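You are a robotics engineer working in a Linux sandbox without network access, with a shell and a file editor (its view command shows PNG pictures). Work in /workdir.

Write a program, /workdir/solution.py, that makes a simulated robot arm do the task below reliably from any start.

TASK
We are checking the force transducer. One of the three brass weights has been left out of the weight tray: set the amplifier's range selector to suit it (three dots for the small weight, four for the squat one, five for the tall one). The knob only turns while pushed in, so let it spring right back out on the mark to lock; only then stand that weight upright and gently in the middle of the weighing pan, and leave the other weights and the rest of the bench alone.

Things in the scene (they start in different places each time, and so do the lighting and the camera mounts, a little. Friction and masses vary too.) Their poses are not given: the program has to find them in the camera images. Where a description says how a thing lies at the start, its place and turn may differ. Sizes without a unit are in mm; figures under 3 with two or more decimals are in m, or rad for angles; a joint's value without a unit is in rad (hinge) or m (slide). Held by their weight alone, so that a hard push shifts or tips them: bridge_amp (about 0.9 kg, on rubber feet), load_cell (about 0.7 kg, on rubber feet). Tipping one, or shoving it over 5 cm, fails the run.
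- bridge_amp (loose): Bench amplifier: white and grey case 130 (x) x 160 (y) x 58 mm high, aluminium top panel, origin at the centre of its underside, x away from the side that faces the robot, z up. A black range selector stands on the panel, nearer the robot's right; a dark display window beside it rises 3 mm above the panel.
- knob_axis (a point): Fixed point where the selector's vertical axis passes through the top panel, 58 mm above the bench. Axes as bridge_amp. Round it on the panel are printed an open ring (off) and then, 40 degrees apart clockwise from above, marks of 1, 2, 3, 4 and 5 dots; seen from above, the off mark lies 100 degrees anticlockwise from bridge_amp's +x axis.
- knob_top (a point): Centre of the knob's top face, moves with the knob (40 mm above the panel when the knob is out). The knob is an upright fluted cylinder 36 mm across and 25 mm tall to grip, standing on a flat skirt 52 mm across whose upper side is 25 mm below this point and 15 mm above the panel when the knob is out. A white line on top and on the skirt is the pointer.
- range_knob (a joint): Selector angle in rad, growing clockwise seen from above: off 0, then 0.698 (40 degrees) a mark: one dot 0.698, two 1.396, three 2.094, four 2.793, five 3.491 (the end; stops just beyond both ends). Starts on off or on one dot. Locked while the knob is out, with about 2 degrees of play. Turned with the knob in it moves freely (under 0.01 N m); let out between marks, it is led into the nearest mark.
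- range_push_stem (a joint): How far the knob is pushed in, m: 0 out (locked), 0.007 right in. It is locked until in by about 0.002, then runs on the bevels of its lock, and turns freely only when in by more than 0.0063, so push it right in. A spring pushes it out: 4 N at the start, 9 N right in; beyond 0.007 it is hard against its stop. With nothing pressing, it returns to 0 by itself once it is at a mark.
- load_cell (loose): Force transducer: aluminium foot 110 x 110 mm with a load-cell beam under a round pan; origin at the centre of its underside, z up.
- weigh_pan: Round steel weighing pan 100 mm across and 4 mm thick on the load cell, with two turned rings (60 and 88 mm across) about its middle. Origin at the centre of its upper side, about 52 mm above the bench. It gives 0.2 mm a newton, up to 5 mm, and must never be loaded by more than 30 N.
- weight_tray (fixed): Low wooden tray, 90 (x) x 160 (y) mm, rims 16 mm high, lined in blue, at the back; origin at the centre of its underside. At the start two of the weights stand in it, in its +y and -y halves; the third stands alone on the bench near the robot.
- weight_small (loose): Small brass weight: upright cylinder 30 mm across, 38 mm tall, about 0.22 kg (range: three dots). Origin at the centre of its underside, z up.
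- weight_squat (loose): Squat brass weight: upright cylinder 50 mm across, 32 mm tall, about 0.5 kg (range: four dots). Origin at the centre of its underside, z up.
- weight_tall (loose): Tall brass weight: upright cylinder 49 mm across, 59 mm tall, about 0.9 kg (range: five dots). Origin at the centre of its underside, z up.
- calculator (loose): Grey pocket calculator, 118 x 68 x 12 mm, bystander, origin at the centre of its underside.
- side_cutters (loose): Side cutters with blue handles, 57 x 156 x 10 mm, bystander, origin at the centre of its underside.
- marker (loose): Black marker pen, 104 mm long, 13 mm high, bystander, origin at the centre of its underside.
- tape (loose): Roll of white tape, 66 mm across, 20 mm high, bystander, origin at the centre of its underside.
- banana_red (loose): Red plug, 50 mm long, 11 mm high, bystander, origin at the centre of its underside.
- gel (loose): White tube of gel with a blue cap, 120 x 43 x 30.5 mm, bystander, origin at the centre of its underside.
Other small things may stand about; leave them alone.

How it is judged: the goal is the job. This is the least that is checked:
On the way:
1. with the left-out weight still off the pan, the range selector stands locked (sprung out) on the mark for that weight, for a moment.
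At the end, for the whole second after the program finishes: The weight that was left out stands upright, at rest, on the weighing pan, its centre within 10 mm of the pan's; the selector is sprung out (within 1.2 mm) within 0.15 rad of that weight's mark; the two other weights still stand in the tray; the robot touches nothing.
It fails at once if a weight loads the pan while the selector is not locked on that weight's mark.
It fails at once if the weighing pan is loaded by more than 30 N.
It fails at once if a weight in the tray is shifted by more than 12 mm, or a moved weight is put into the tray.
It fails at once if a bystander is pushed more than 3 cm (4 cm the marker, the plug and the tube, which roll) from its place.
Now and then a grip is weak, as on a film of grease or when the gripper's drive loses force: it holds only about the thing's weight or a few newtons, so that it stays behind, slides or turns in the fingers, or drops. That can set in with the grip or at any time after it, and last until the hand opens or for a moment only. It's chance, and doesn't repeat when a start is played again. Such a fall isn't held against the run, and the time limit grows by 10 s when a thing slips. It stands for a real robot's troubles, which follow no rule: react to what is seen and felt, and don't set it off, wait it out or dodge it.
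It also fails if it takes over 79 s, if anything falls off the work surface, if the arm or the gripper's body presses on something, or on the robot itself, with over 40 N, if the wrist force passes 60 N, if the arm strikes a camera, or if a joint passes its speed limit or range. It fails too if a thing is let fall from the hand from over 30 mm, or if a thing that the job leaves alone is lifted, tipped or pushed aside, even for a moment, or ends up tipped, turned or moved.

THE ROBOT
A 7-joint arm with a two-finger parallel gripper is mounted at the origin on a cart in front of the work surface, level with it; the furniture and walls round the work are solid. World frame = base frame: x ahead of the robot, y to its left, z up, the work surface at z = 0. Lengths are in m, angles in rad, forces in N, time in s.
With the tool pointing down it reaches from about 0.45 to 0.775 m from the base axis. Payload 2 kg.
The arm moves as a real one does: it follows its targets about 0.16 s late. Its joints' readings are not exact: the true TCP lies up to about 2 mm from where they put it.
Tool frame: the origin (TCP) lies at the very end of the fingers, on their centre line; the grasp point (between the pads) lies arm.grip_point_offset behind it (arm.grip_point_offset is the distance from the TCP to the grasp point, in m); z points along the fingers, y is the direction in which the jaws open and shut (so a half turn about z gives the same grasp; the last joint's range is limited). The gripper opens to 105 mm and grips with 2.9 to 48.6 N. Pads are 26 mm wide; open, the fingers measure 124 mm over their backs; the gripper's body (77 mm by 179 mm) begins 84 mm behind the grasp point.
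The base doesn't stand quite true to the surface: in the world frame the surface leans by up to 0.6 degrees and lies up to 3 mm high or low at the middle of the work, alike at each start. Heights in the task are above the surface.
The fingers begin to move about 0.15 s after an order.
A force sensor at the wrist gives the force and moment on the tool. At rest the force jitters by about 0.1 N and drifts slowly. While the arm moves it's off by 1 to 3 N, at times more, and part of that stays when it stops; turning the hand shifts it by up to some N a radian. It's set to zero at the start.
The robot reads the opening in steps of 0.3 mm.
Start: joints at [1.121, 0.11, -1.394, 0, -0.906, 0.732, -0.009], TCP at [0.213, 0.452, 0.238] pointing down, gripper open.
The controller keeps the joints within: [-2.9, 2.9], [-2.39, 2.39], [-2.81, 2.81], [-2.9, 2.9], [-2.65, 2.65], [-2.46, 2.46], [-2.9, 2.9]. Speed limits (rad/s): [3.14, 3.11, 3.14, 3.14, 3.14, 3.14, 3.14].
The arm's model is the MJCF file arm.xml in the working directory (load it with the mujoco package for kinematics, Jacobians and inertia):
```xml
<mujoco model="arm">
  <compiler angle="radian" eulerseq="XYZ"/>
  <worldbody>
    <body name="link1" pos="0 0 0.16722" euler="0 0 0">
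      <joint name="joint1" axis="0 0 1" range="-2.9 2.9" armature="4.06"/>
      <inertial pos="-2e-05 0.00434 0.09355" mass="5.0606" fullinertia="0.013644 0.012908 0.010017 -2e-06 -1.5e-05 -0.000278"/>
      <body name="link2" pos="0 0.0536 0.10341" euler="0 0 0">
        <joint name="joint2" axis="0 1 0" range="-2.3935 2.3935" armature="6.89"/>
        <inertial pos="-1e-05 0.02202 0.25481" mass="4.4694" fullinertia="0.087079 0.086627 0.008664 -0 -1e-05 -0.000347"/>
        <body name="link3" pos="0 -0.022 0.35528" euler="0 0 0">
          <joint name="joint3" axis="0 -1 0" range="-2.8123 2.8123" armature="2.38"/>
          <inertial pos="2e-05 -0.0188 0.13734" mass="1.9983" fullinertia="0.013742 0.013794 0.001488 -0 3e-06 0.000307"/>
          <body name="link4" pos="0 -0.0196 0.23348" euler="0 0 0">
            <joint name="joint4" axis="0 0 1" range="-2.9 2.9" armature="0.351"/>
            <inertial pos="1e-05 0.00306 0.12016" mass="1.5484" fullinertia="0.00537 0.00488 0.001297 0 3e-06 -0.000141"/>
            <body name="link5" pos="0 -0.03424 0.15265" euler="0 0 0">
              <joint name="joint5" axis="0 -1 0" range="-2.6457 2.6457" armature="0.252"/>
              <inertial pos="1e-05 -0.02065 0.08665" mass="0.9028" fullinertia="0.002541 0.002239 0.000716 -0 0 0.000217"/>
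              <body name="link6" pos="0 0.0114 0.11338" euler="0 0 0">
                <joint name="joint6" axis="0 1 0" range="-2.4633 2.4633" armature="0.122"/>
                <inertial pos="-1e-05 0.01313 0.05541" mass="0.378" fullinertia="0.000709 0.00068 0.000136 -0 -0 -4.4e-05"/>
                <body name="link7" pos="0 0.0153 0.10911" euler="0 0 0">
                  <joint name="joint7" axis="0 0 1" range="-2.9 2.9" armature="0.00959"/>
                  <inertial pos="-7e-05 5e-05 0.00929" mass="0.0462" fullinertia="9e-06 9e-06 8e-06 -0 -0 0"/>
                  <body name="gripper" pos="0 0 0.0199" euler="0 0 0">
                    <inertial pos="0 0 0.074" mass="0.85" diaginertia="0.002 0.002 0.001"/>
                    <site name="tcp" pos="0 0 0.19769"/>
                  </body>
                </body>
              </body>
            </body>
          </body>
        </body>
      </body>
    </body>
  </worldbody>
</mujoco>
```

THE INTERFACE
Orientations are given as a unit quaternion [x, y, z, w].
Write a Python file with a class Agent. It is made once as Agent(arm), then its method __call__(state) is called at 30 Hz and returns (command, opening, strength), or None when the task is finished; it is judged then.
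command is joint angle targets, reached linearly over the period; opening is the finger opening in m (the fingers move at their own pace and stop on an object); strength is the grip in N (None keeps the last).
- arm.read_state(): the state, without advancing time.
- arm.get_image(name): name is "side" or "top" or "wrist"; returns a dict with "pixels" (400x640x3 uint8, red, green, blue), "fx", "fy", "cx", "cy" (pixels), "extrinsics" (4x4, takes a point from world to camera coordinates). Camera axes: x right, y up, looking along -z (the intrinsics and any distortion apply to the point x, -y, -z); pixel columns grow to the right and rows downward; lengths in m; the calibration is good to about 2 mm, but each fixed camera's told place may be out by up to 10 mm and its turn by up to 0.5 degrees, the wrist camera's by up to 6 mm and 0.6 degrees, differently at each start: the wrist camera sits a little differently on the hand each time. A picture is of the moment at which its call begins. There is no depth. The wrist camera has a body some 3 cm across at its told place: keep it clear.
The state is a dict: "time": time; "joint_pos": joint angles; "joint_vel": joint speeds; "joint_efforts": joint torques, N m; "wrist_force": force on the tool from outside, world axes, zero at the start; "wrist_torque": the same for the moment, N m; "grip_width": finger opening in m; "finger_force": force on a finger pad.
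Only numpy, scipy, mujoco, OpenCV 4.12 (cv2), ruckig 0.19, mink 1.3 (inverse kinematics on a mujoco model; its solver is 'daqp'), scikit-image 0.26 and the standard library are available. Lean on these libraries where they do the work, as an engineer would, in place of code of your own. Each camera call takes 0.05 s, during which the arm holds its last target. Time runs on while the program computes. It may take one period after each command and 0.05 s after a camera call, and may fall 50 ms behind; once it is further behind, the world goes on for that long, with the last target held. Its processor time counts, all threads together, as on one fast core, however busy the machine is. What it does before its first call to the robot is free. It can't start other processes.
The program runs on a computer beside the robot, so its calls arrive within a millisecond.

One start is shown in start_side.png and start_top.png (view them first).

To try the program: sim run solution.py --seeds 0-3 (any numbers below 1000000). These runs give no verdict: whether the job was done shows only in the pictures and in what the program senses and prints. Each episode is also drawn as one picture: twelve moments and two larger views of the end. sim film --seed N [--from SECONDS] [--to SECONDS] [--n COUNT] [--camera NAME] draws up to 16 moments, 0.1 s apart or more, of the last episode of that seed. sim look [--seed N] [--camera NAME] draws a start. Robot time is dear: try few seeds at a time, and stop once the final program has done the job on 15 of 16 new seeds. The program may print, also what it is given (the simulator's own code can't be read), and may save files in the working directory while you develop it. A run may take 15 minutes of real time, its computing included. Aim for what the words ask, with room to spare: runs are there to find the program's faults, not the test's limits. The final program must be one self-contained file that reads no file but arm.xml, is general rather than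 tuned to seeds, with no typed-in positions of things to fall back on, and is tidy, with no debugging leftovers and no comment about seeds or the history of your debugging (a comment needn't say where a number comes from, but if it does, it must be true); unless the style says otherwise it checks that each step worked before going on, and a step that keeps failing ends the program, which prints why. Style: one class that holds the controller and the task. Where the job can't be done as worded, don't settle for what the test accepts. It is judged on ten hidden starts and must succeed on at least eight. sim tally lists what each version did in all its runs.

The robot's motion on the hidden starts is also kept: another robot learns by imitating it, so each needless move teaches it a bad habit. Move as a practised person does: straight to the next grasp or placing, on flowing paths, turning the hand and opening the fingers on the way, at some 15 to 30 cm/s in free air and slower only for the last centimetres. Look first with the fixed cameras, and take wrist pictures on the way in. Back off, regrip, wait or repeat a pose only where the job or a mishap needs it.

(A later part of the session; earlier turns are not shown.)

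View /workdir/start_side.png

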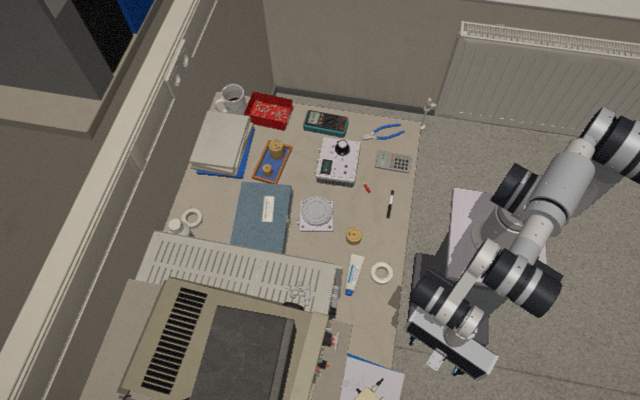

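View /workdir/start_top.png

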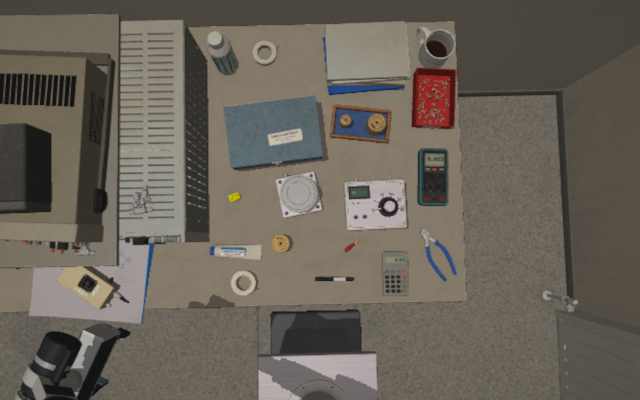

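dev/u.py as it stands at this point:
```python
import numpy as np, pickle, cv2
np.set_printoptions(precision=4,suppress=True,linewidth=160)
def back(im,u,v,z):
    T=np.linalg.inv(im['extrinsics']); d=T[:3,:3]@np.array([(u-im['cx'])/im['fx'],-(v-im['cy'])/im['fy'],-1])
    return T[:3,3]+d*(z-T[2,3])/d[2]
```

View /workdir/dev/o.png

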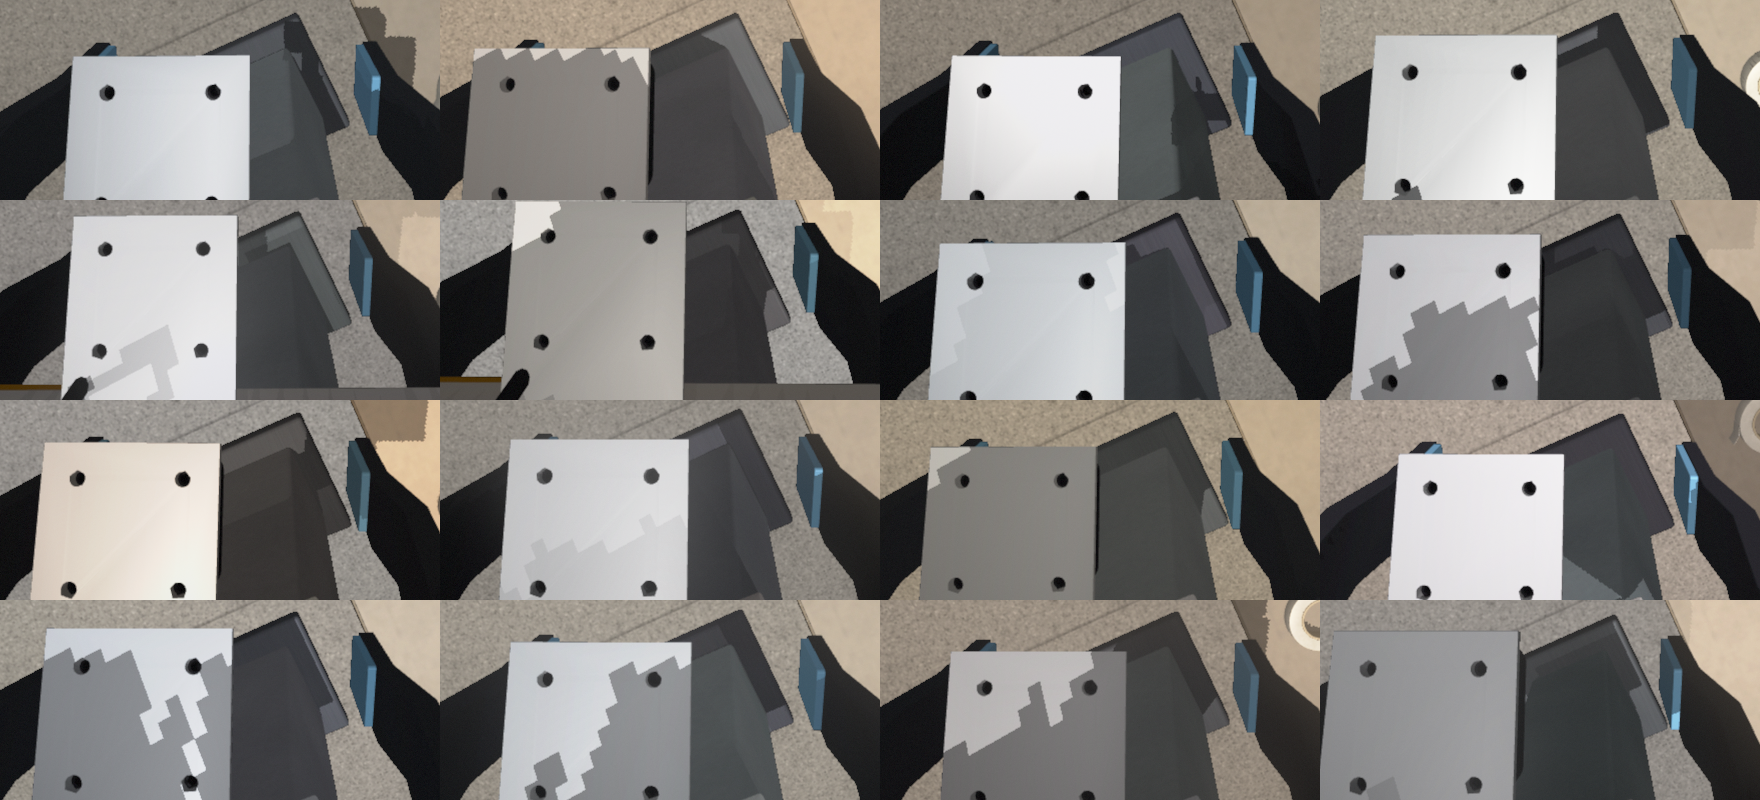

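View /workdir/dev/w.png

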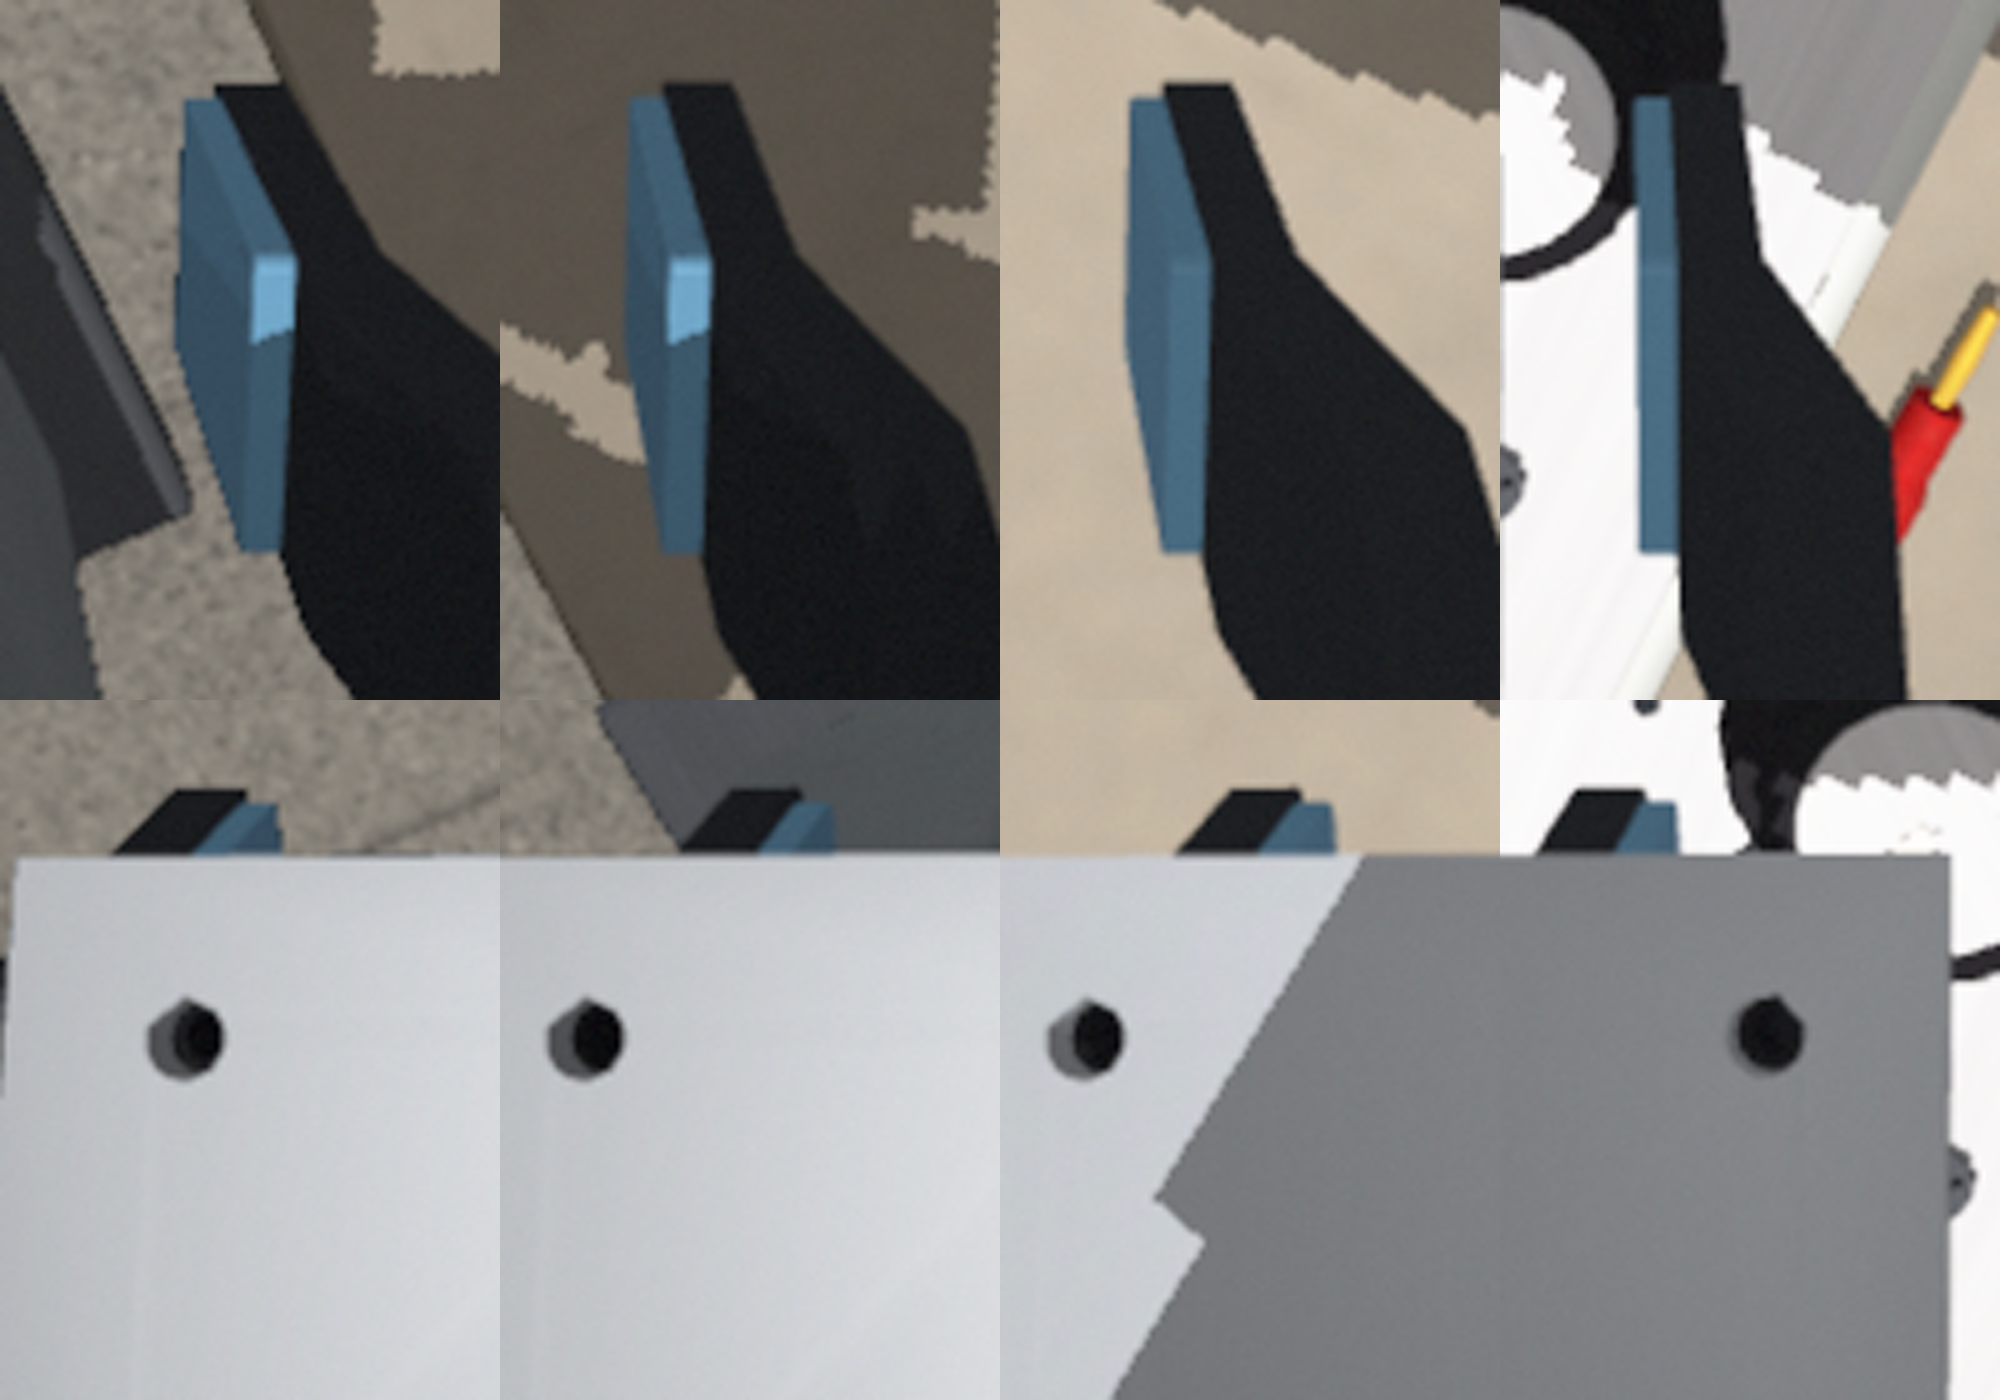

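```bash
cd /workdir; cat >> dev/u.py <<'E'
def Pm(im,E=None):
    K=np.array([[im['fx'],0,im['cx']],[0,im['fy'],im['cy']],[0,0,1]])
    return K@np.diag([1,-1,-1.])@(im['extrinsics'] if E is None else E)[:3]
def rect(im,c,half,res,yaw=0,P=None):
    P=Pm(im) if P is None else P
    n=int(round(half/res)); co,si=np.cos(yaw),np.sin(yaw)
    ex=np.array([co,si,0,0])*res; ey=np.array([-si,co,0,0])*res
    A=np.c_[-ey,-ex,np.r_[c,1]+n*(ex+ey)]
    return cv2.warpPerspective(im['pixels'],P@A,(2*n+1,2*n+1),flags=cv2.INTER_CUBIC|cv2.WARP_INVERSE_MAP)
E
python - <<'E'
import sys; sys.path.insert(0,'dev')
from u import *
log,ims=pickle.load(open('dev/survey.pkl','rb'))
L=[rect(ims[i],[.547,-.167,.058],.06,.0002,.04) for i in (8,9,10,11,12,14)]
cv2.imwrite('dev/o.png',np.vstack([np.hstack(L[:3]),np.hstack(L[3:])])[...,::-1])
cv2.imwrite('dev/w.png',np.hstack([rect(ims[9],[.55,-.13,.058],.1,.00025,.04),rect(ims[6],[.566,.034,.052],.1,.00025,.04)])[...,::-1])
E
```

View /workdir/dev/o.png

View /workdir/dev/w.png

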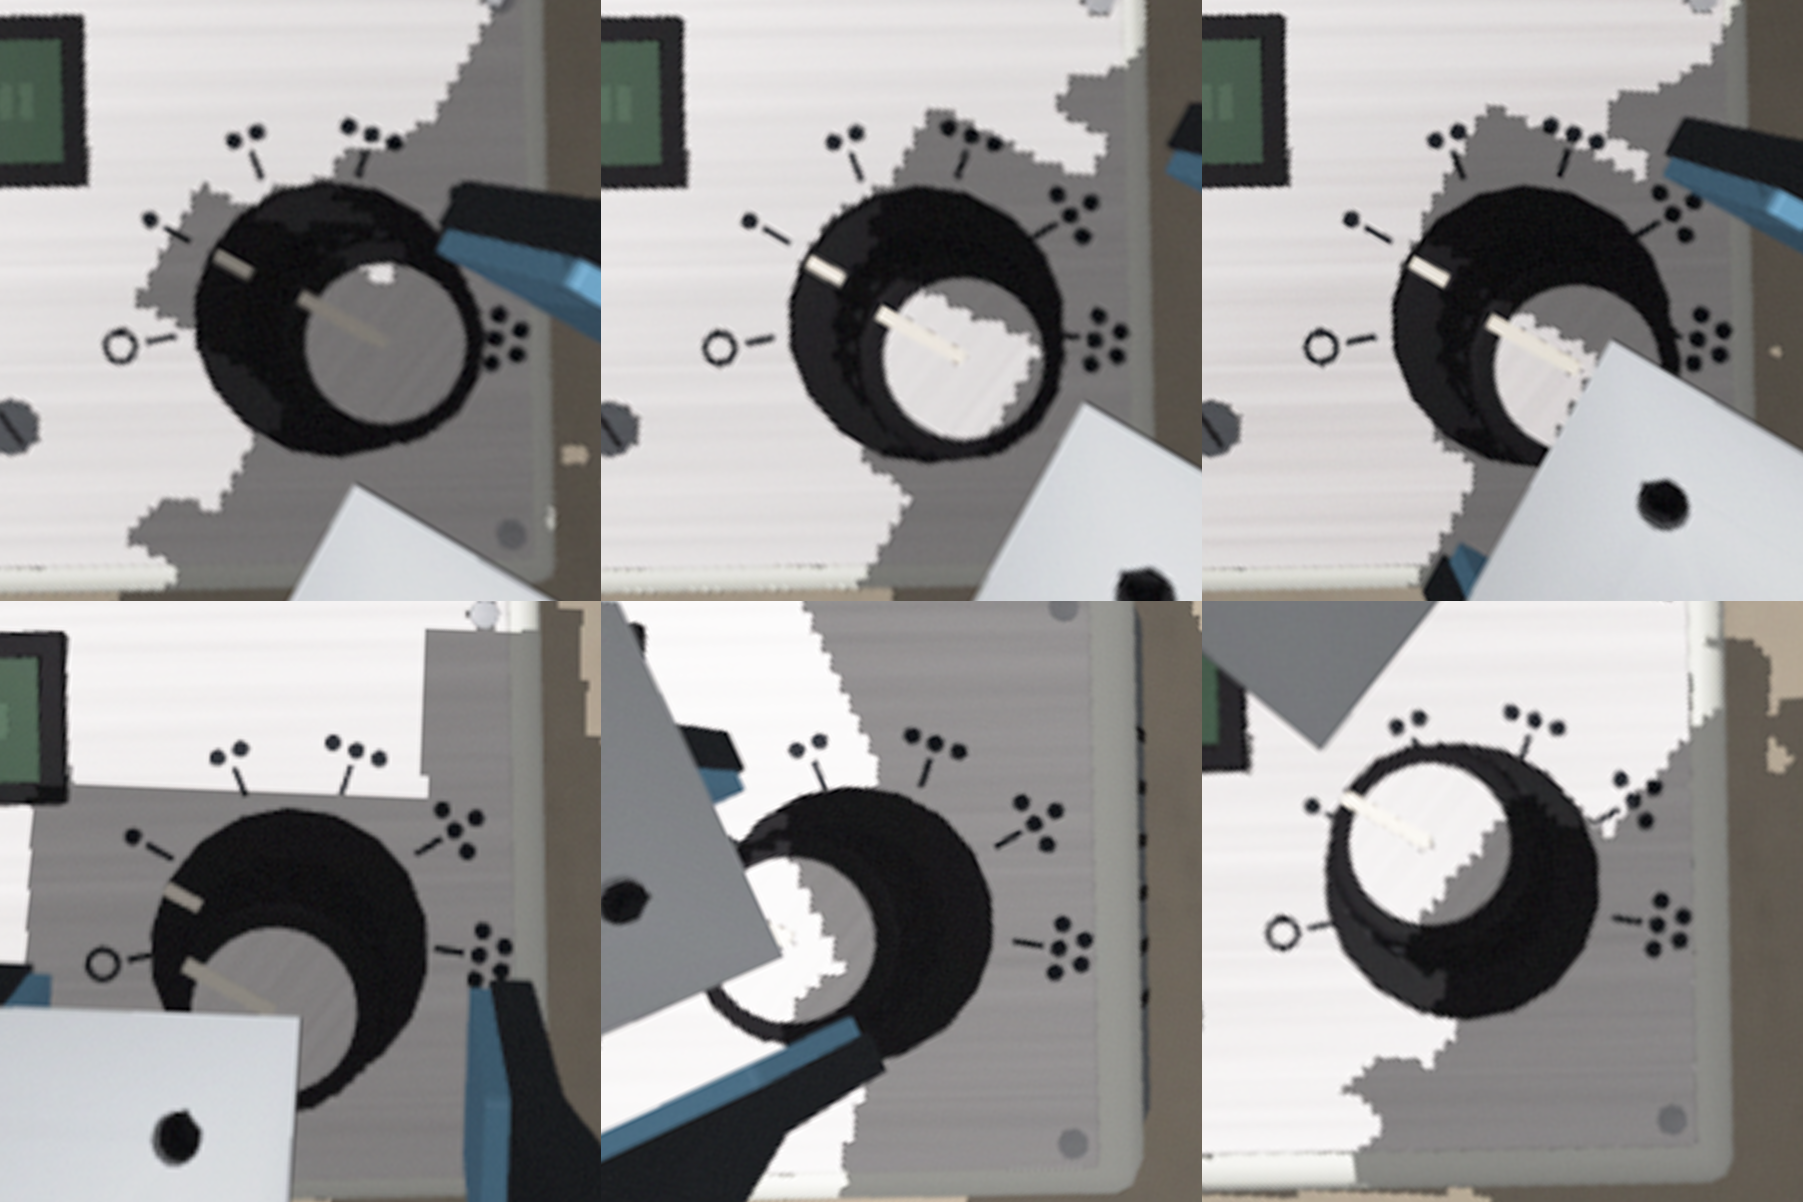

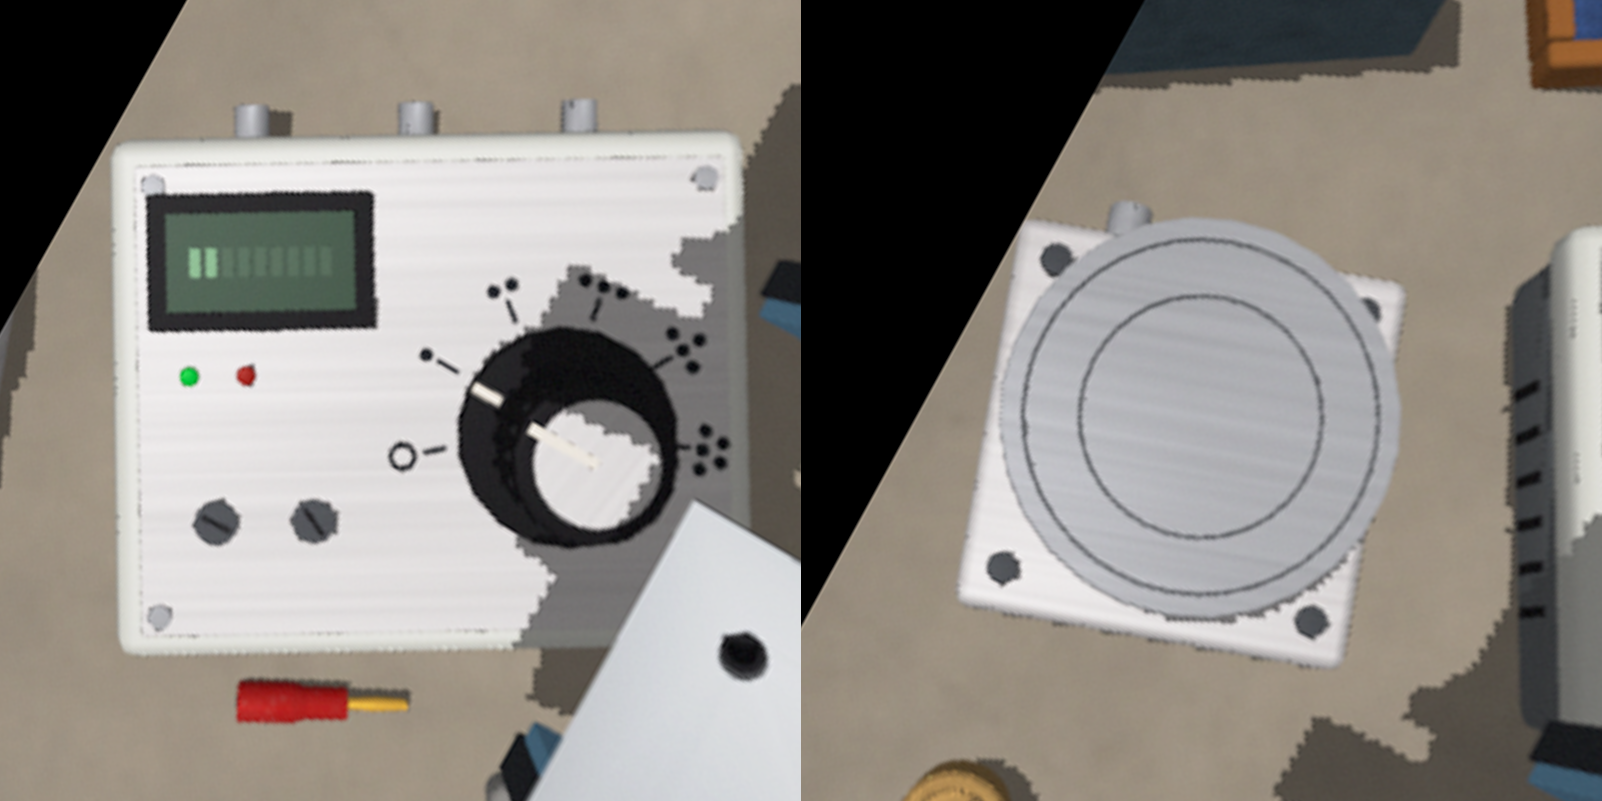

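```bash
cd /workdir; cat > dev/ba.py <<'E'
from u import *
from scipy.optimize import least_squares
from scipy.spatial.transform import Rotation as Rot
from scipy import ndimage as ni
log,ims=pickle.load(open('dev/survey.pkl','rb'))
M0=np.linalg.inv(ims[9]['T'])@np.linalg.inv(ims[9]['extrinsics'])
def mount(d):
    M=M0.copy(); M[:3,:3]=Rot.from_rotvec(d[3:]).as_matrix()@M0[:3,:3]; M[:3,3]+=d[:3]; return M
def P(im,d): return Pm(im,np.linalg.inv(np.linalg.inv(im['extrinsics'])@np.linalg.inv(M0)@mount(d)))
def proj(P,X):
    h=X@P[:,:3].T+P[:,3]; return h[...,:2]/h[...,2:]
def dots(a,g):
    R1,R2,s=g; out=[]
    for k,rows in ((1,[1]),(2,[2]),(3,[3]),(4,[3,1]),(5,[3,2])):
        t=a[3]+np.radians(100-40*k); e=np.array([np.cos(t),np.sin(t),0]); f=np.array([-e[1],e[0],0])
        for R,n in zip((R1,R2),rows):
            for j in range(n): out.append(a[:3]+R*e+(j-(n-1)/2)*s*f)
    return np.array(out)
def blobs(im):
    g=im['pixels'].astype(np.float32).mean(2); c=cv2.morphologyEx(g,cv2.MORPH_CLOSE,cv2.getStructuringElement(cv2.MORPH_ELLIPSE,(11,11)))
    D=1-g/(c+1); m=(D>.5)&(c>60); l,n=ni.label(m); out=[]
    for i,sl in enumerate(ni.find_objects(l)):
        a=(l[sl]==i+1).sum();h,w=l[sl].shape
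        if 8<a<70 and .7<h/w<1.4 and a>.6*h*w:
            out.append(ni.center_of_mass(D-.3,l,i+1)[::-1])
    return np.array(out),D
if __name__=='__main__':
  B=[blobs(i) for i in ims]
  x=np.r_[np.zeros(6),.542,-.168,.058,.06,.038,.0425,.0048, .566,.034,.052, .459,.093,.038]
  for use,tol in (([9],4),([9,10,8],4),([9,10,8,11],None),):pass
  def shift(uv,b,rng):
    best=(0,None)
    for p in uv:
      for q in b:
        s=q-p
        if np.hypot(*s)<rng:
            n=(np.linalg.norm(uv[:,None]+s-b,axis=2).min(1)<2).sum()
            if n>best[0]: best=(n,s)
    return best
  for it in range(4):
    obs=[];ring=[];hole=[]
    for i,im in enumerate(ims):
        Pi=P(im,x[:6]); b,D=B[i]; uv=proj(Pi,dots(x[6:10],x[10:13])); n,s=shift(uv,b,25 if it==0 else 4)
        if n>=5:
            d=np.linalg.norm(uv[:,None]+s-b,axis=2)
            for k in range(15):
                if d[k].min()<2: obs.append((i,k,b[d[k].argmin()]))
        if it>0:
            d=np.linalg.norm(b-proj(Pi,x[16:19]),axis=1)
            if d.min()<(12 if it==1 else 3): hole.append((i,b[d.argmin()]))
            for r in (.03,.044):
                for t in np.arange(24)*np.pi/12:
                    rr=r+np.linspace(-1,1,41)*(.006 if it==1 else .002); X=x[13:16]+rr[:,None]*[np.cos(t),np.sin(t),0]; u=proj(Pi,X)
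                    if u[:,1].max()>235 or u.min()<2 or u[:,0].max()>637: continue
                    v=ni.map_coordinates(D,u.T[::-1],order=1); 
                    if v.max()>.2:
                        w=np.maximum(v-.6*v.max(),0); ring.append((i,r,(w@u)/w.sum()))
    def res(x,sp=False):
        Ps=[P(im,x[:6]) for im in ims]; X=dots(x[6:10],x[10:13])
        a=np.array([proj(Ps[i],X[k])-u for i,k,u in obs]); h=np.array([proj(Ps[i],x[16:19])-u for i,u in hole]); r=[]
        for i,R,u in ring:
            H=Ps[i]@np.array([[1,0,x[13]],[0,1,x[14]],[0,0,x[15]],[0,0,1]]); p=np.linalg.solve(H,np.r_[u,1]); r.append((np.hypot(*p[:2]/p[2])-R)/.0008)
        if sp: return a,h,np.array(r)
        return np.r_[a.ravel(),h.ravel(),r,x[:3]/.02,x[3:6]/.03,(x[13:]-x0[13:])/.1]
    x0=x.copy(); x=least_squares(res,x,loss='soft_l1',f_scale=.4,x_scale=1e-3).x
    print(it,len(obs),len(hole),len(ring),'mount',x[:3]*1e3,np.degrees(x[3:6]),x[6:]*1e3)
  a,h,r=res(x,True)
  for i in range(len(ims)):
    m=np.array([o[0]==i for o in obs]); m2=np.array([o[0]==i for o in ring])
    print(i,ims[i]['tag'],m.sum(),a[m].mean(0) if m.any() else '',a[m].std(0) if m.any() else '',[h[j] for j,o in enumerate(hole) if o[0]==i],m2.sum(),np.median(np.abs(r[m2])) if m2.any() else '')
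  np.save('dev/x0.npy',x)
E
python dev/ba.py
```

```text
0 128 0 0 mount [-2.1224  3.2269 -0.5266] [ 0.4725 -0.1427  0.1154] [ 546.1463 -165.1158   62.2931   55.1166   36.5205   41.3288    4.7978  566.       34.       52.      459.       93.       38.    ]
Traceback (most recent call last):
  File "/workdir/dev/ba.py", line 49, in <module>
    d=np.linalg.norm(b-proj(Pi,x[16:19]),axis=1)
                     ~^~~~~~~~~~~~~~~~~~
ValueError: operands could not be broadcast together with shapes (0,) (2,)
```

```bash
cd /workdir; sed -i 's/return np.array(out),D/return np.array(out+[(0,0)]),D/' dev/ba.py; python dev/ba.py
```

```text
0 128 0 0 mount [-2.1224  3.2269 -0.5266] [ 0.4725 -0.1427  0.1154] [ 546.1463 -165.1158   62.2931   55.1166   36.5205   41.3288    4.7978  566.       34.       52.      459.       93.       38.    ]
1 138 12 310 mount [-2.4099  2.9685 -0.4206] [ 0.4168 -0.1137  0.1048] [ 546.1611 -165.1307   61.8118   55.1326   36.585    41.4044    4.8055  562.0018   37.2675   55.7845  455.4973   95.6209   40.711 ]
2 138 12 321 mount [-2.2903  3.1191  0.4592] [ 0.4427 -0.1309  0.0932] [ 546.1618 -165.1227   61.0335   55.356    36.5673   41.3835    4.8029  561.9419   37.3406   55.0844  455.497    95.6156   39.8743]
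3 138 12 321 mount [-2.2911  3.1195  0.4508] [ 0.4427 -0.1307  0.0928] [ 546.1619 -165.1226   61.0431   55.3625   36.5672   41.3834    4.8029  561.9418   37.3405   55.0928  455.4964   95.6155   39.8834]
0 mv 0   [] 0 
1 mv 0   [] 0 
2 mv 0   [] 0 
3 mv 0   [array([0.2304, 0.0648])] 0 
4 mv 0   [array([-0.0586,  0.1742])] 27 0.07661816988047045
5 mv 0   [array([-0.1066, -0.0371])] 48 0.10589290597018539
6 mv 6 [-0.1448  0.0191] [0.0339 0.0908] [array([-0.0976, -0.0031])] 48 0.07468160248895808
7 mv 8 [-0.0418  0.0086] [0.1099 0.0739] [array([ 0.0821, -0.0271])] 27 0.0484716753289911
8 mv 9 [0.0403 0.0111] [0.076  0.0828] [] 2 0.002114357116355693
9 k 15 [0.0682 0.0363] [0.0602 0.0645] [] 0 
10 k 15 [0.0383 0.0282] [0.0595 0.0696] [] 0 
11 k 14 [ 0.0168 -0.0018] [0.0578 0.0461] [] 3 0.09072151216464423
12 k 14 [ 0.0067 -0.0353] [0.0499 0.0709] [] 0 
13 k 12 [-0.0317  0.025 ] [0.0415 0.0389] [] 0 
14 k 15 [0.0159 0.0369] [0.0533 0.0794] [array([-0.1064, -0.0241])] 0 
15 mv 15 [0.0324 0.0305] [0.067  0.0577] [array([-0.1221, -0.0439])] 0 
16 mv 15 [0.0909 0.0425] [0.0703 0.0929] [] 0 
17 mv 0   [array([-0.0521, -0.1557])] 0 
18 mv 0   [array([0.0427, 0.0021])] 43 0.04073808190932851
19 mv 0   [array([ 0.006 , -0.0127])] 38 0.055348125514004774
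20 w 0   [array([0.0755, 0.0245])] 32 0.05351014566161005
21 w 0   [array([-0.1468,  0.3275])] 27 0.028988428455384643
22 p 0   [] 26 0.14434545811057392
```

```bash
cd /workdir; cat > dev/fid.py <<'E'
from ba import *
import itertools
x=np.load('dev/x0.npy')
def holes(px):
    g=px[190:400,60:340].astype(np.float32).mean(2); k=cv2.getStructuringElement(cv2.MORPH_ELLIPSE,(23,23))
    c=cv2.morphologyEx(g,cv2.MORPH_CLOSE,k); D=1-g/(c+1)
    l,n=ni.label(cv2.morphologyEx((D>.2).astype(np.uint8),cv2.MORPH_OPEN,np.ones((5,5)))); out=[]
    for i,sl in enumerate(ni.find_objects(l)):
        m=l==i+1;h,w=m[sl].shape
        if 100<m.sum()<300 and max(h,w)<21 and D[m].max()>.6: out.append(np.r_[np.array(ni.center_of_mass(m)[::-1])+[60,190],m.sum()])
    return np.array(out)
def pad(px):
    f=px[200:380,280:440].astype(np.float32); b=f[...,2]-f[...,0]
    m=(b>.25*f[...,2])&(b>12); l,n=ni.label(m); m=l==np.argmax(np.bincount(l.ravel())[1:])+1
    m=ni.binary_dilation(m,iterations=2)&(b>.4*np.median(b[m]))
    return np.array(ni.center_of_mass(m)[::-1])+[280,200],m
if __name__=='__main__':
  Pt=Pm(ims[0],np.linalg.inv(mount(x[:6])))
  H=np.array([holes(i['pixels'])[:2] for i in ims if len(holes(i['pixels']))==2]); H=np.array([h[np.argsort(h[:,0])] for h in H]); print(len(H),np.median(H,0),H.std(0)); H=np.median(H,0)[:,:2]
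  r=least_squares(lambda p:(proj(Pt,np.array([[p[0],p[1],p[2]],[p[0],-p[1],p[2]]]))-H).ravel(),[-.05,-.008,-.12]); print(r.x,r.fun)
  obs=[]
  for im in ims:
    c,m=pad(im['pixels']); cs=max(cv2.findContours(m.astype(np.uint8),cv2.RETR_EXTERNAL,cv2.CHAIN_APPROX_NONE)[0],key=len)[:,0]+[280,200]; obs.append((im['st']['grip_width'],c,cs,m.sum()))
  def hexa(p,w):
    X=np.array(list(itertools.product((-p[0],p[0]),(-w/2-p[1],-w/2-p[2]),(p[3],p[4])))); X[:,2]+=0
    return cv2.convexHull(proj(Pt,X).astype(np.float32))
  def res(p): return np.array([cv2.pointPolygonTest(h,(float(a),float(b)),True)-.45 for w,c,cs,_ in obs for h in [hexa(p,w)] for a,b in cs[::3]])
  r=least_squares(res,[.013,0.0001,.003,-.001,-.023],diff_step=1e-2,x_scale=1e-3,loss='soft_l1',f_scale=.5); print(r.x*1e3,r.fun.std())
  for w,c,cs,a in obs:
    M=cv2.moments(hexa(r.x,w)); print(round(w,4),c,c-[M['m10']/M['m00'],M['m01']/M['m00']],a,M['m00'])
  r=least_squares(lambda p:np.array([proj(Pt,np.array([p[0],-w/2+p[1],p[2]]))-c for w,c,_,_ in obs]).ravel(),[0,0,-.01]);print(r.x*1e3,r.fun.std())
  print(proj(Pt,np.array([[-.013,-.035,0],[-.013,-.038,0]])))
  for s in range(16):
    px=cv2.imread(f'dev/wr/{s}.png')[...,::-1]; print(s,holes(px).round(1).tolist(),pad(px)[0],pad(px)[1].sum())
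E
python dev/fid.py
```

```text
6 [[147.8616 292.5486 165.    ]
 [252.9455 291.7428 192.5   ]] [[ 1.0711  0.2776 33.0236]
 [ 0.1743  0.0401  5.5877]]
[-0.0499  0.0081 -0.1171] [-0.0006 -0.1196  0.0006  0.1198]
[ 12.1088   0.1276   3.2438  -1.4627 -34.3639] 14.389537903626865
0.0969 [396.8123 288.6183] [ 0.1702 -0.2839] 1577 1598.9337719962932
0.0702 [363.3384 289.3828] [-0.3964 -0.0468] 1241 1232.1887538805604
0.0699 [363.3402 288.8258] [ 0.0331 -0.612 ] 1217 1227.4178670723923
0.0699 [363.3512 289.2423] [ 0.0441 -0.1955] 1230 1227.4178670723923
0.0699 [363.3095 289.2738] [ 0.0024 -0.1641] 1231 1227.4178670723923
0.0699 [363.3031 289.2593] [-0.004  -0.1785] 1234 1227.4178670723923
0.0699 [363.3486 289.437 ] [ 0.0415 -0.0008] 1222 1227.4178670723923
0.0699 [363.1806 289.1252] [-0.1265 -0.3126] 1246 1227.4178670723923
0.0699 [363.1934 288.8178] [-0.1137 -0.62  ] 1246 1227.4178670723923
0.0699 [363.3325 289.3608] [ 0.0254 -0.077 ] 1239 1227.4178670723923
0.0599 [427.5598 338.6265] [76.6598 48.9269] 1170 1088.9869808070362
0.0599 [350.7995 289.1915] [-0.1006 -0.5081] 1107 1088.9869808070362
0.036 [320.9117 289.0512] [-0.4291 -1.5599] 781 758.9521984499879
0.0502 [338.4389 290.6894] [-0.4736  0.683 ] 966 955.1730208136141
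0.1048 [406.6694 288.8171] [0.2066 0.0431] 1733 1708.254401109647
0.0969 [396.421  288.7861] [-0.2211 -0.116 ] 1613 1598.9337719962932
0.0702 [363.5404 289.9208] [-0.1944  0.4912] 1225 1232.1887538805604
0.0699 [363.4199 289.6797] [0.1128 0.2418] 1205 1227.4178670723923
0.0699 [363.425  289.5483] [0.1179 0.1105] 1200 1227.4178670723923
0.0699 [363.3355 289.3355] [ 0.0284 -0.1023] 1204 1227.4178670723923
0.0699 [363.3331 289.2924] [ 0.0259 -0.1455] 1204 1227.4178670723923
0.0699 [363.4033 289.1967] [ 0.0962 -0.2412] 1195 1227.4178670723923
0.0699 [363.2524 288.8941] [-0.0547 -0.5437] 1228 1227.4178670723923
[14.9026 -6.5899  5.9768] 13.03586800724717
[[355.2013 240.6658]
 [361.9871 240.6348]]
0 [[105.9, 277.0, 173.0], [252.6, 291.8, 203.0], [146.7, 292.9, 198.0]] [407.0201 288.4678] 1693
1 [[211.8, 283.9, 189.0], [107.2, 284.4, 179.0], [99.2, 393.6, 171.0], [208.1, 393.3, 175.0]] [393.1731 293.5368] 1196
2 [[104.4, 275.8, 116.0], [143.8, 290.8, 183.0], [244.8, 291.1, 184.0], [101.3, 293.0, 179.0], [70.8, 313.3, 141.0], [136.9, 395.0, 131.0], [241.8, 395.4, 118.0]] [403.9257 289.3272] 1589
3 [[129.7, 272.4, 204.0], [238.3, 272.0, 203.0], [87.2, 274.8, 112.0], [235.6, 385.9, 215.0], [122.3, 386.2, 212.0]] [403.8189 281.7182] 1668
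4 [[242.6, 248.5, 167.0], [144.8, 249.2, 170.0], [105.3, 260.7, 126.0], [240.7, 350.3, 181.0], [139.0, 350.9, 188.0]] [400.5619 271.8028] 1486
5 [[147.9, 236.0, 180.0], [249.9, 236.2, 183.0], [106.2, 252.3, 144.0], [140.9, 341.8, 196.0], [247.1, 342.2, 196.0]] [405.4499 267.9415] 1607
6 [[91.4, 277.7, 113.0], [246.3, 280.9, 222.0], [135.0, 281.5, 217.0], [243.9, 395.2, 138.0], [128.0, 395.5, 129.0]] [409.043  285.3833] 1769
7 [[222.8, 270.6, 200.0], [117.0, 271.1, 191.0], [74.5, 282.3, 129.0], [219.6, 381.9, 215.0], [109.3, 382.5, 215.0]] [399.2171 281.7714] 1557
8 [[117.0, 278.5, 198.0], [222.0, 279.0, 195.0], [74.7, 281.4, 137.0], [108.4, 389.4, 217.0], [218.0, 390.1, 204.0]] [397.991  285.2567] 1558
9 [[102.6, 269.2, 116.0], [144.4, 276.1, 199.0], [250.9, 276.0, 196.0], [137.5, 388.2, 222.0], [248.5, 388.5, 216.0]] [409.5275 281.898 ] 1657
10 [[220.7, 280.2, 169.0], [122.1, 280.8, 166.0], [217.9, 383.7, 165.0], [115.1, 384.5, 175.0]] [391.2676 283.7395] 1424
11 [[111.6, 273.8, 125.0], [150.0, 288.3, 170.0], [248.6, 288.5, 169.0], [143.1, 392.2, 194.0], [246.0, 392.8, 177.0]] [405.7107 288.0223] 1566
12 [[121.5, 266.5, 210.0], [232.9, 266.4, 224.0], [77.4, 275.2, 126.0], [113.0, 383.3, 240.0], [229.7, 383.1, 241.0]] [403.0574 279.9819] 1708
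13 [[283.4, 237.2, 140.0], [102.3, 271.4, 129.0], [144.7, 279.4, 204.0], [253.1, 279.4, 198.0], [137.6, 392.8, 198.0], [250.5, 392.9, 193.0]] [411.5869 282.9276] 1726
14 [[103.9, 273.6, 142.0], [249.2, 287.3, 185.0], [144.1, 287.9, 190.0], [137.9, 395.6, 118.0], [247.0, 395.4, 120.0]] [405.754  286.7891] 1622
15 [[331.7, 219.4, 105.0], [87.6, 268.7, 209.0], [198.4, 268.6, 214.0], [77.8, 385.2, 236.0], [193.5, 385.2, 232.0]] [390.4436 283.4358] 1542
```

```bash
cd /workdir; python - <<'E'
import sys; sys.path.insert(0,'dev')
from fid import *
t=np.array([l['time'] for l in log]); p=np.array([l['T'][:3,3] for l in log]); c=np.array([l['cmd'] for l in log])
v=np.linalg.norm(np.diff(p,axis=0),axis=1)/np.diff(t)
print(np.c_[t[1:],v,[l['grip_width'] for l in log[1:]],[l['wrist_force'] for l in log[1:]]][:52])
Pt=Pm(ims[0],np.linalg.inv(mount(x[:6])))
obs=[(im['st']['grip_width'],pad(im['pixels'])[0]) for im in ims]
r=least_squares(lambda p:np.array([proj(Pt,np.array([p[0],-w/2+p[1],p[2]]))-c for w,c in obs]).ravel(),[0,0,-.018],loss='cauchy',f_scale=.3);print(r.x*1e3,r.fun.round(1))
px=ims[5]['pixels'].astype(float)
for n,(im,u,v) in dict(top=(20,305,215),side=(21,295,215),sideb=(3,488,245),tall=(10,535,95),bench=(20,450,250),shade=(20,450,100),brick=(20,65,250),tray=(9,440,100),plug=(9,150,165),tape=(4,222,105)).items():
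    q=ims[im]['pixels'][v-1:v+2,u-1:u+2].reshape(-1,3).mean(0); print(n,q,np.log((q[0]+4)/(q[1]+4)),np.log((q[0]+4)/(q[2]+4)))
for uv in ([113,256],[290,256]):
    r=least_squares(lambda p:proj(Pt,np.r_[p,-.1171])-uv,[-.05,0]);print(r.x)
E
```

```text
[[ 0.0833  0.0004  0.1052 -0.0717 -0.1274  0.0476]
 [ 0.1167  0.0007  0.1052  0.0882  0.0163 -0.0161]
 [ 0.15    0.0007  0.1052  0.0274  0.1267 -0.1299]
 [ 0.1833  0.0051  0.1052  0.0145  0.3095 -0.0181]
 [ 0.2167  0.0116  0.1045 -0.2216  0.3287 -0.3335]
 [ 0.25    0.0191  0.1014 -0.4     0.0969  0.2112]
 [ 0.2833  0.0275  0.0969 -0.2715 -0.0521  0.1921]
 [ 0.3667  0.0667  0.0834 -0.3442  0.8804  0.5324]
 [ 0.4     0.1002  0.0779 -1.2774  1.0819  0.5965]
 [ 0.4333  0.142   0.074  -0.7971  0.8702  0.5296]
 [ 0.4667  0.1858  0.072  -0.453   0.8506 -0.0094]
 [ 0.5     0.2186  0.0709 -0.4545  0.6372  0.2415]
 [ 0.5333  0.2371  0.0706 -0.5098  0.9499 -1.2904]
 [ 0.5667  0.2494  0.0702 -0.189   1.0885 -1.1952]
 [ 0.6     0.2608  0.0702 -0.8486  0.1892 -0.0193]
 [ 0.6833  0.2615  0.0699 -0.6822 -0.4234  0.1456]
 [ 0.7167  0.2291  0.0699 -1.3719  0.2822  0.1024]
 [ 0.75    0.2577  0.0699 -1.6719  0.2487  0.7631]
 [ 0.7833  0.2901  0.0699 -1.1609  0.5889  0.2532]
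 [ 0.8167  0.306   0.0699 -1.2892  0.0402  0.4143]
 [ 0.85    0.3096  0.0699  0.1512 -0.9159  0.1478]
 [ 0.8833  0.3047  0.0699 -0.6556 -0.5317 -0.4828]
 [ 0.9167  0.2985  0.0699 -0.2363 -0.4412 -0.9993]
 [ 1.      0.2803  0.0699  0.7165 -0.7132 -0.6271]
 [ 1.0333  0.2382  0.0699 -0.4074  1.2705  0.7025]
 [ 1.0667  0.2638  0.0699 -0.5751  1.9143  0.0944]
 [ 1.1     0.2943  0.0699 -0.0544  0.4443 -0.2223]
 [ 1.1333  0.3069  0.0699  0.4347  0.7059 -0.1835]
 [ 1.1667  0.3075  0.0699  0.4019 -0.1263 -0.5831]
 [ 1.2     0.3052  0.0699  0.7723  0.7445 -0.3841]
 [ 1.2333  0.2993  0.0699  0.0701  0.2916 -0.2121]
 [ 1.3167  0.2803  0.0699 -0.372  -0.8536 -0.5301]
 [ 1.35    0.2394  0.0699 -0.9035  1.4155 -0.9556]
 [ 1.3833  0.2662  0.0699  0.0795  1.8297  0.2049]
 [ 1.4167  0.2922  0.0699 -0.471   0.4987 -0.7601]
 [ 1.45    0.3063  0.0699  0.0207 -0.7001 -0.0944]
 [ 1.4833  0.3067  0.0699  0.4489  0.4033  0.2819]
 [ 1.5167  0.3024  0.0699  0.6075  0.8038 -0.4958]
 [ 1.55    0.2968  0.0699 -0.0372  0.5419  0.1182]
 [ 1.6333  0.2775  0.0699  0.7028 -0.8535  0.8142]
 [ 1.6667  0.2375  0.0699  0.1982  0.398   0.5164]
 [ 1.7     0.2639  0.0699 -0.2178  0.8377  0.2695]
 [ 1.7333  0.2903  0.0699  0.5692  1.0202 -0.0782]
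 [ 1.7667  0.3006  0.0699 -0.4095  1.3146 -0.8719]
 [ 1.8     0.3023  0.0699 -0.6502  0.4205 -0.5637]
 [ 1.8333  0.2999  0.0699  0.0095  0.159  -0.2484]
 [ 1.8667  0.2947  0.0699  0.5248 -0.2021 -0.0572]
 [ 1.95    0.2791  0.0699  1.6586 -0.8392 -0.5076]
 [ 1.9833  0.2376  0.0699 -0.4578  0.4568  0.084 ]
 [ 2.0167  0.2641  0.0699 -0.4027  0.5882  0.1156]
 [ 2.05    0.2936  0.0699  0.8904  0.5881  0.1785]
 [ 2.0833  0.308   0.0699 -0.1437  0.0686  0.0227]]
[ -0.4126  -1.651  -21.2365] [  0.    0.4   0.4  -0.2  -0.1   0.4  -0.1  -0.   -0.   -0.1  -0.   -0.   -0.1  -0.2   0.1   0.1   0.1   0.4  -0.1  -0.1 -76.8 -49.3  -0.    0.1   0.1   0.4
   0.3  -1.3   0.1   0.2   0.4   0.2   0.2  -0.7  -0.2  -0.5  -0.2  -0.3  -0.1  -0.1  -0.1  -0.1  -0.1   0.    0.    0.3]
top [214.     168.8889 101.1111] 0.23184593538697146 0.72947707107343
side [105.8889  84.2222  52.7778] 0.21961087037557622 0.6603247414190075
sideb [100.4444  78.8889  48.1111] 0.23115427506028868 0.6952771068177701
tall [164.1111 128.6667  77.    ] 0.23678541983580859 0.7301759817796977
bench [188.2222 174.2222 156.    ] 0.07562089906536477 0.18347829492177828
shade [98.3333 91.7778 82.6667] 0.06620476559161374 0.16616611657166927
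brick [248.7778 189.4444   0.    ] 0.26752039161686164 4.146216392928941
tray [132.1111  83.7778  42.6667] 0.43866317751776024 1.0704414117014134
plug [170.6667  41.      40.    ] 1.3562169058826126 1.3786897617346712
tape [213.3333 202.7778 179.7778] 0.04978759395251194 0.16770497501112608
[-0.056   0.0126]
[-0.0559 -0.0139]
```

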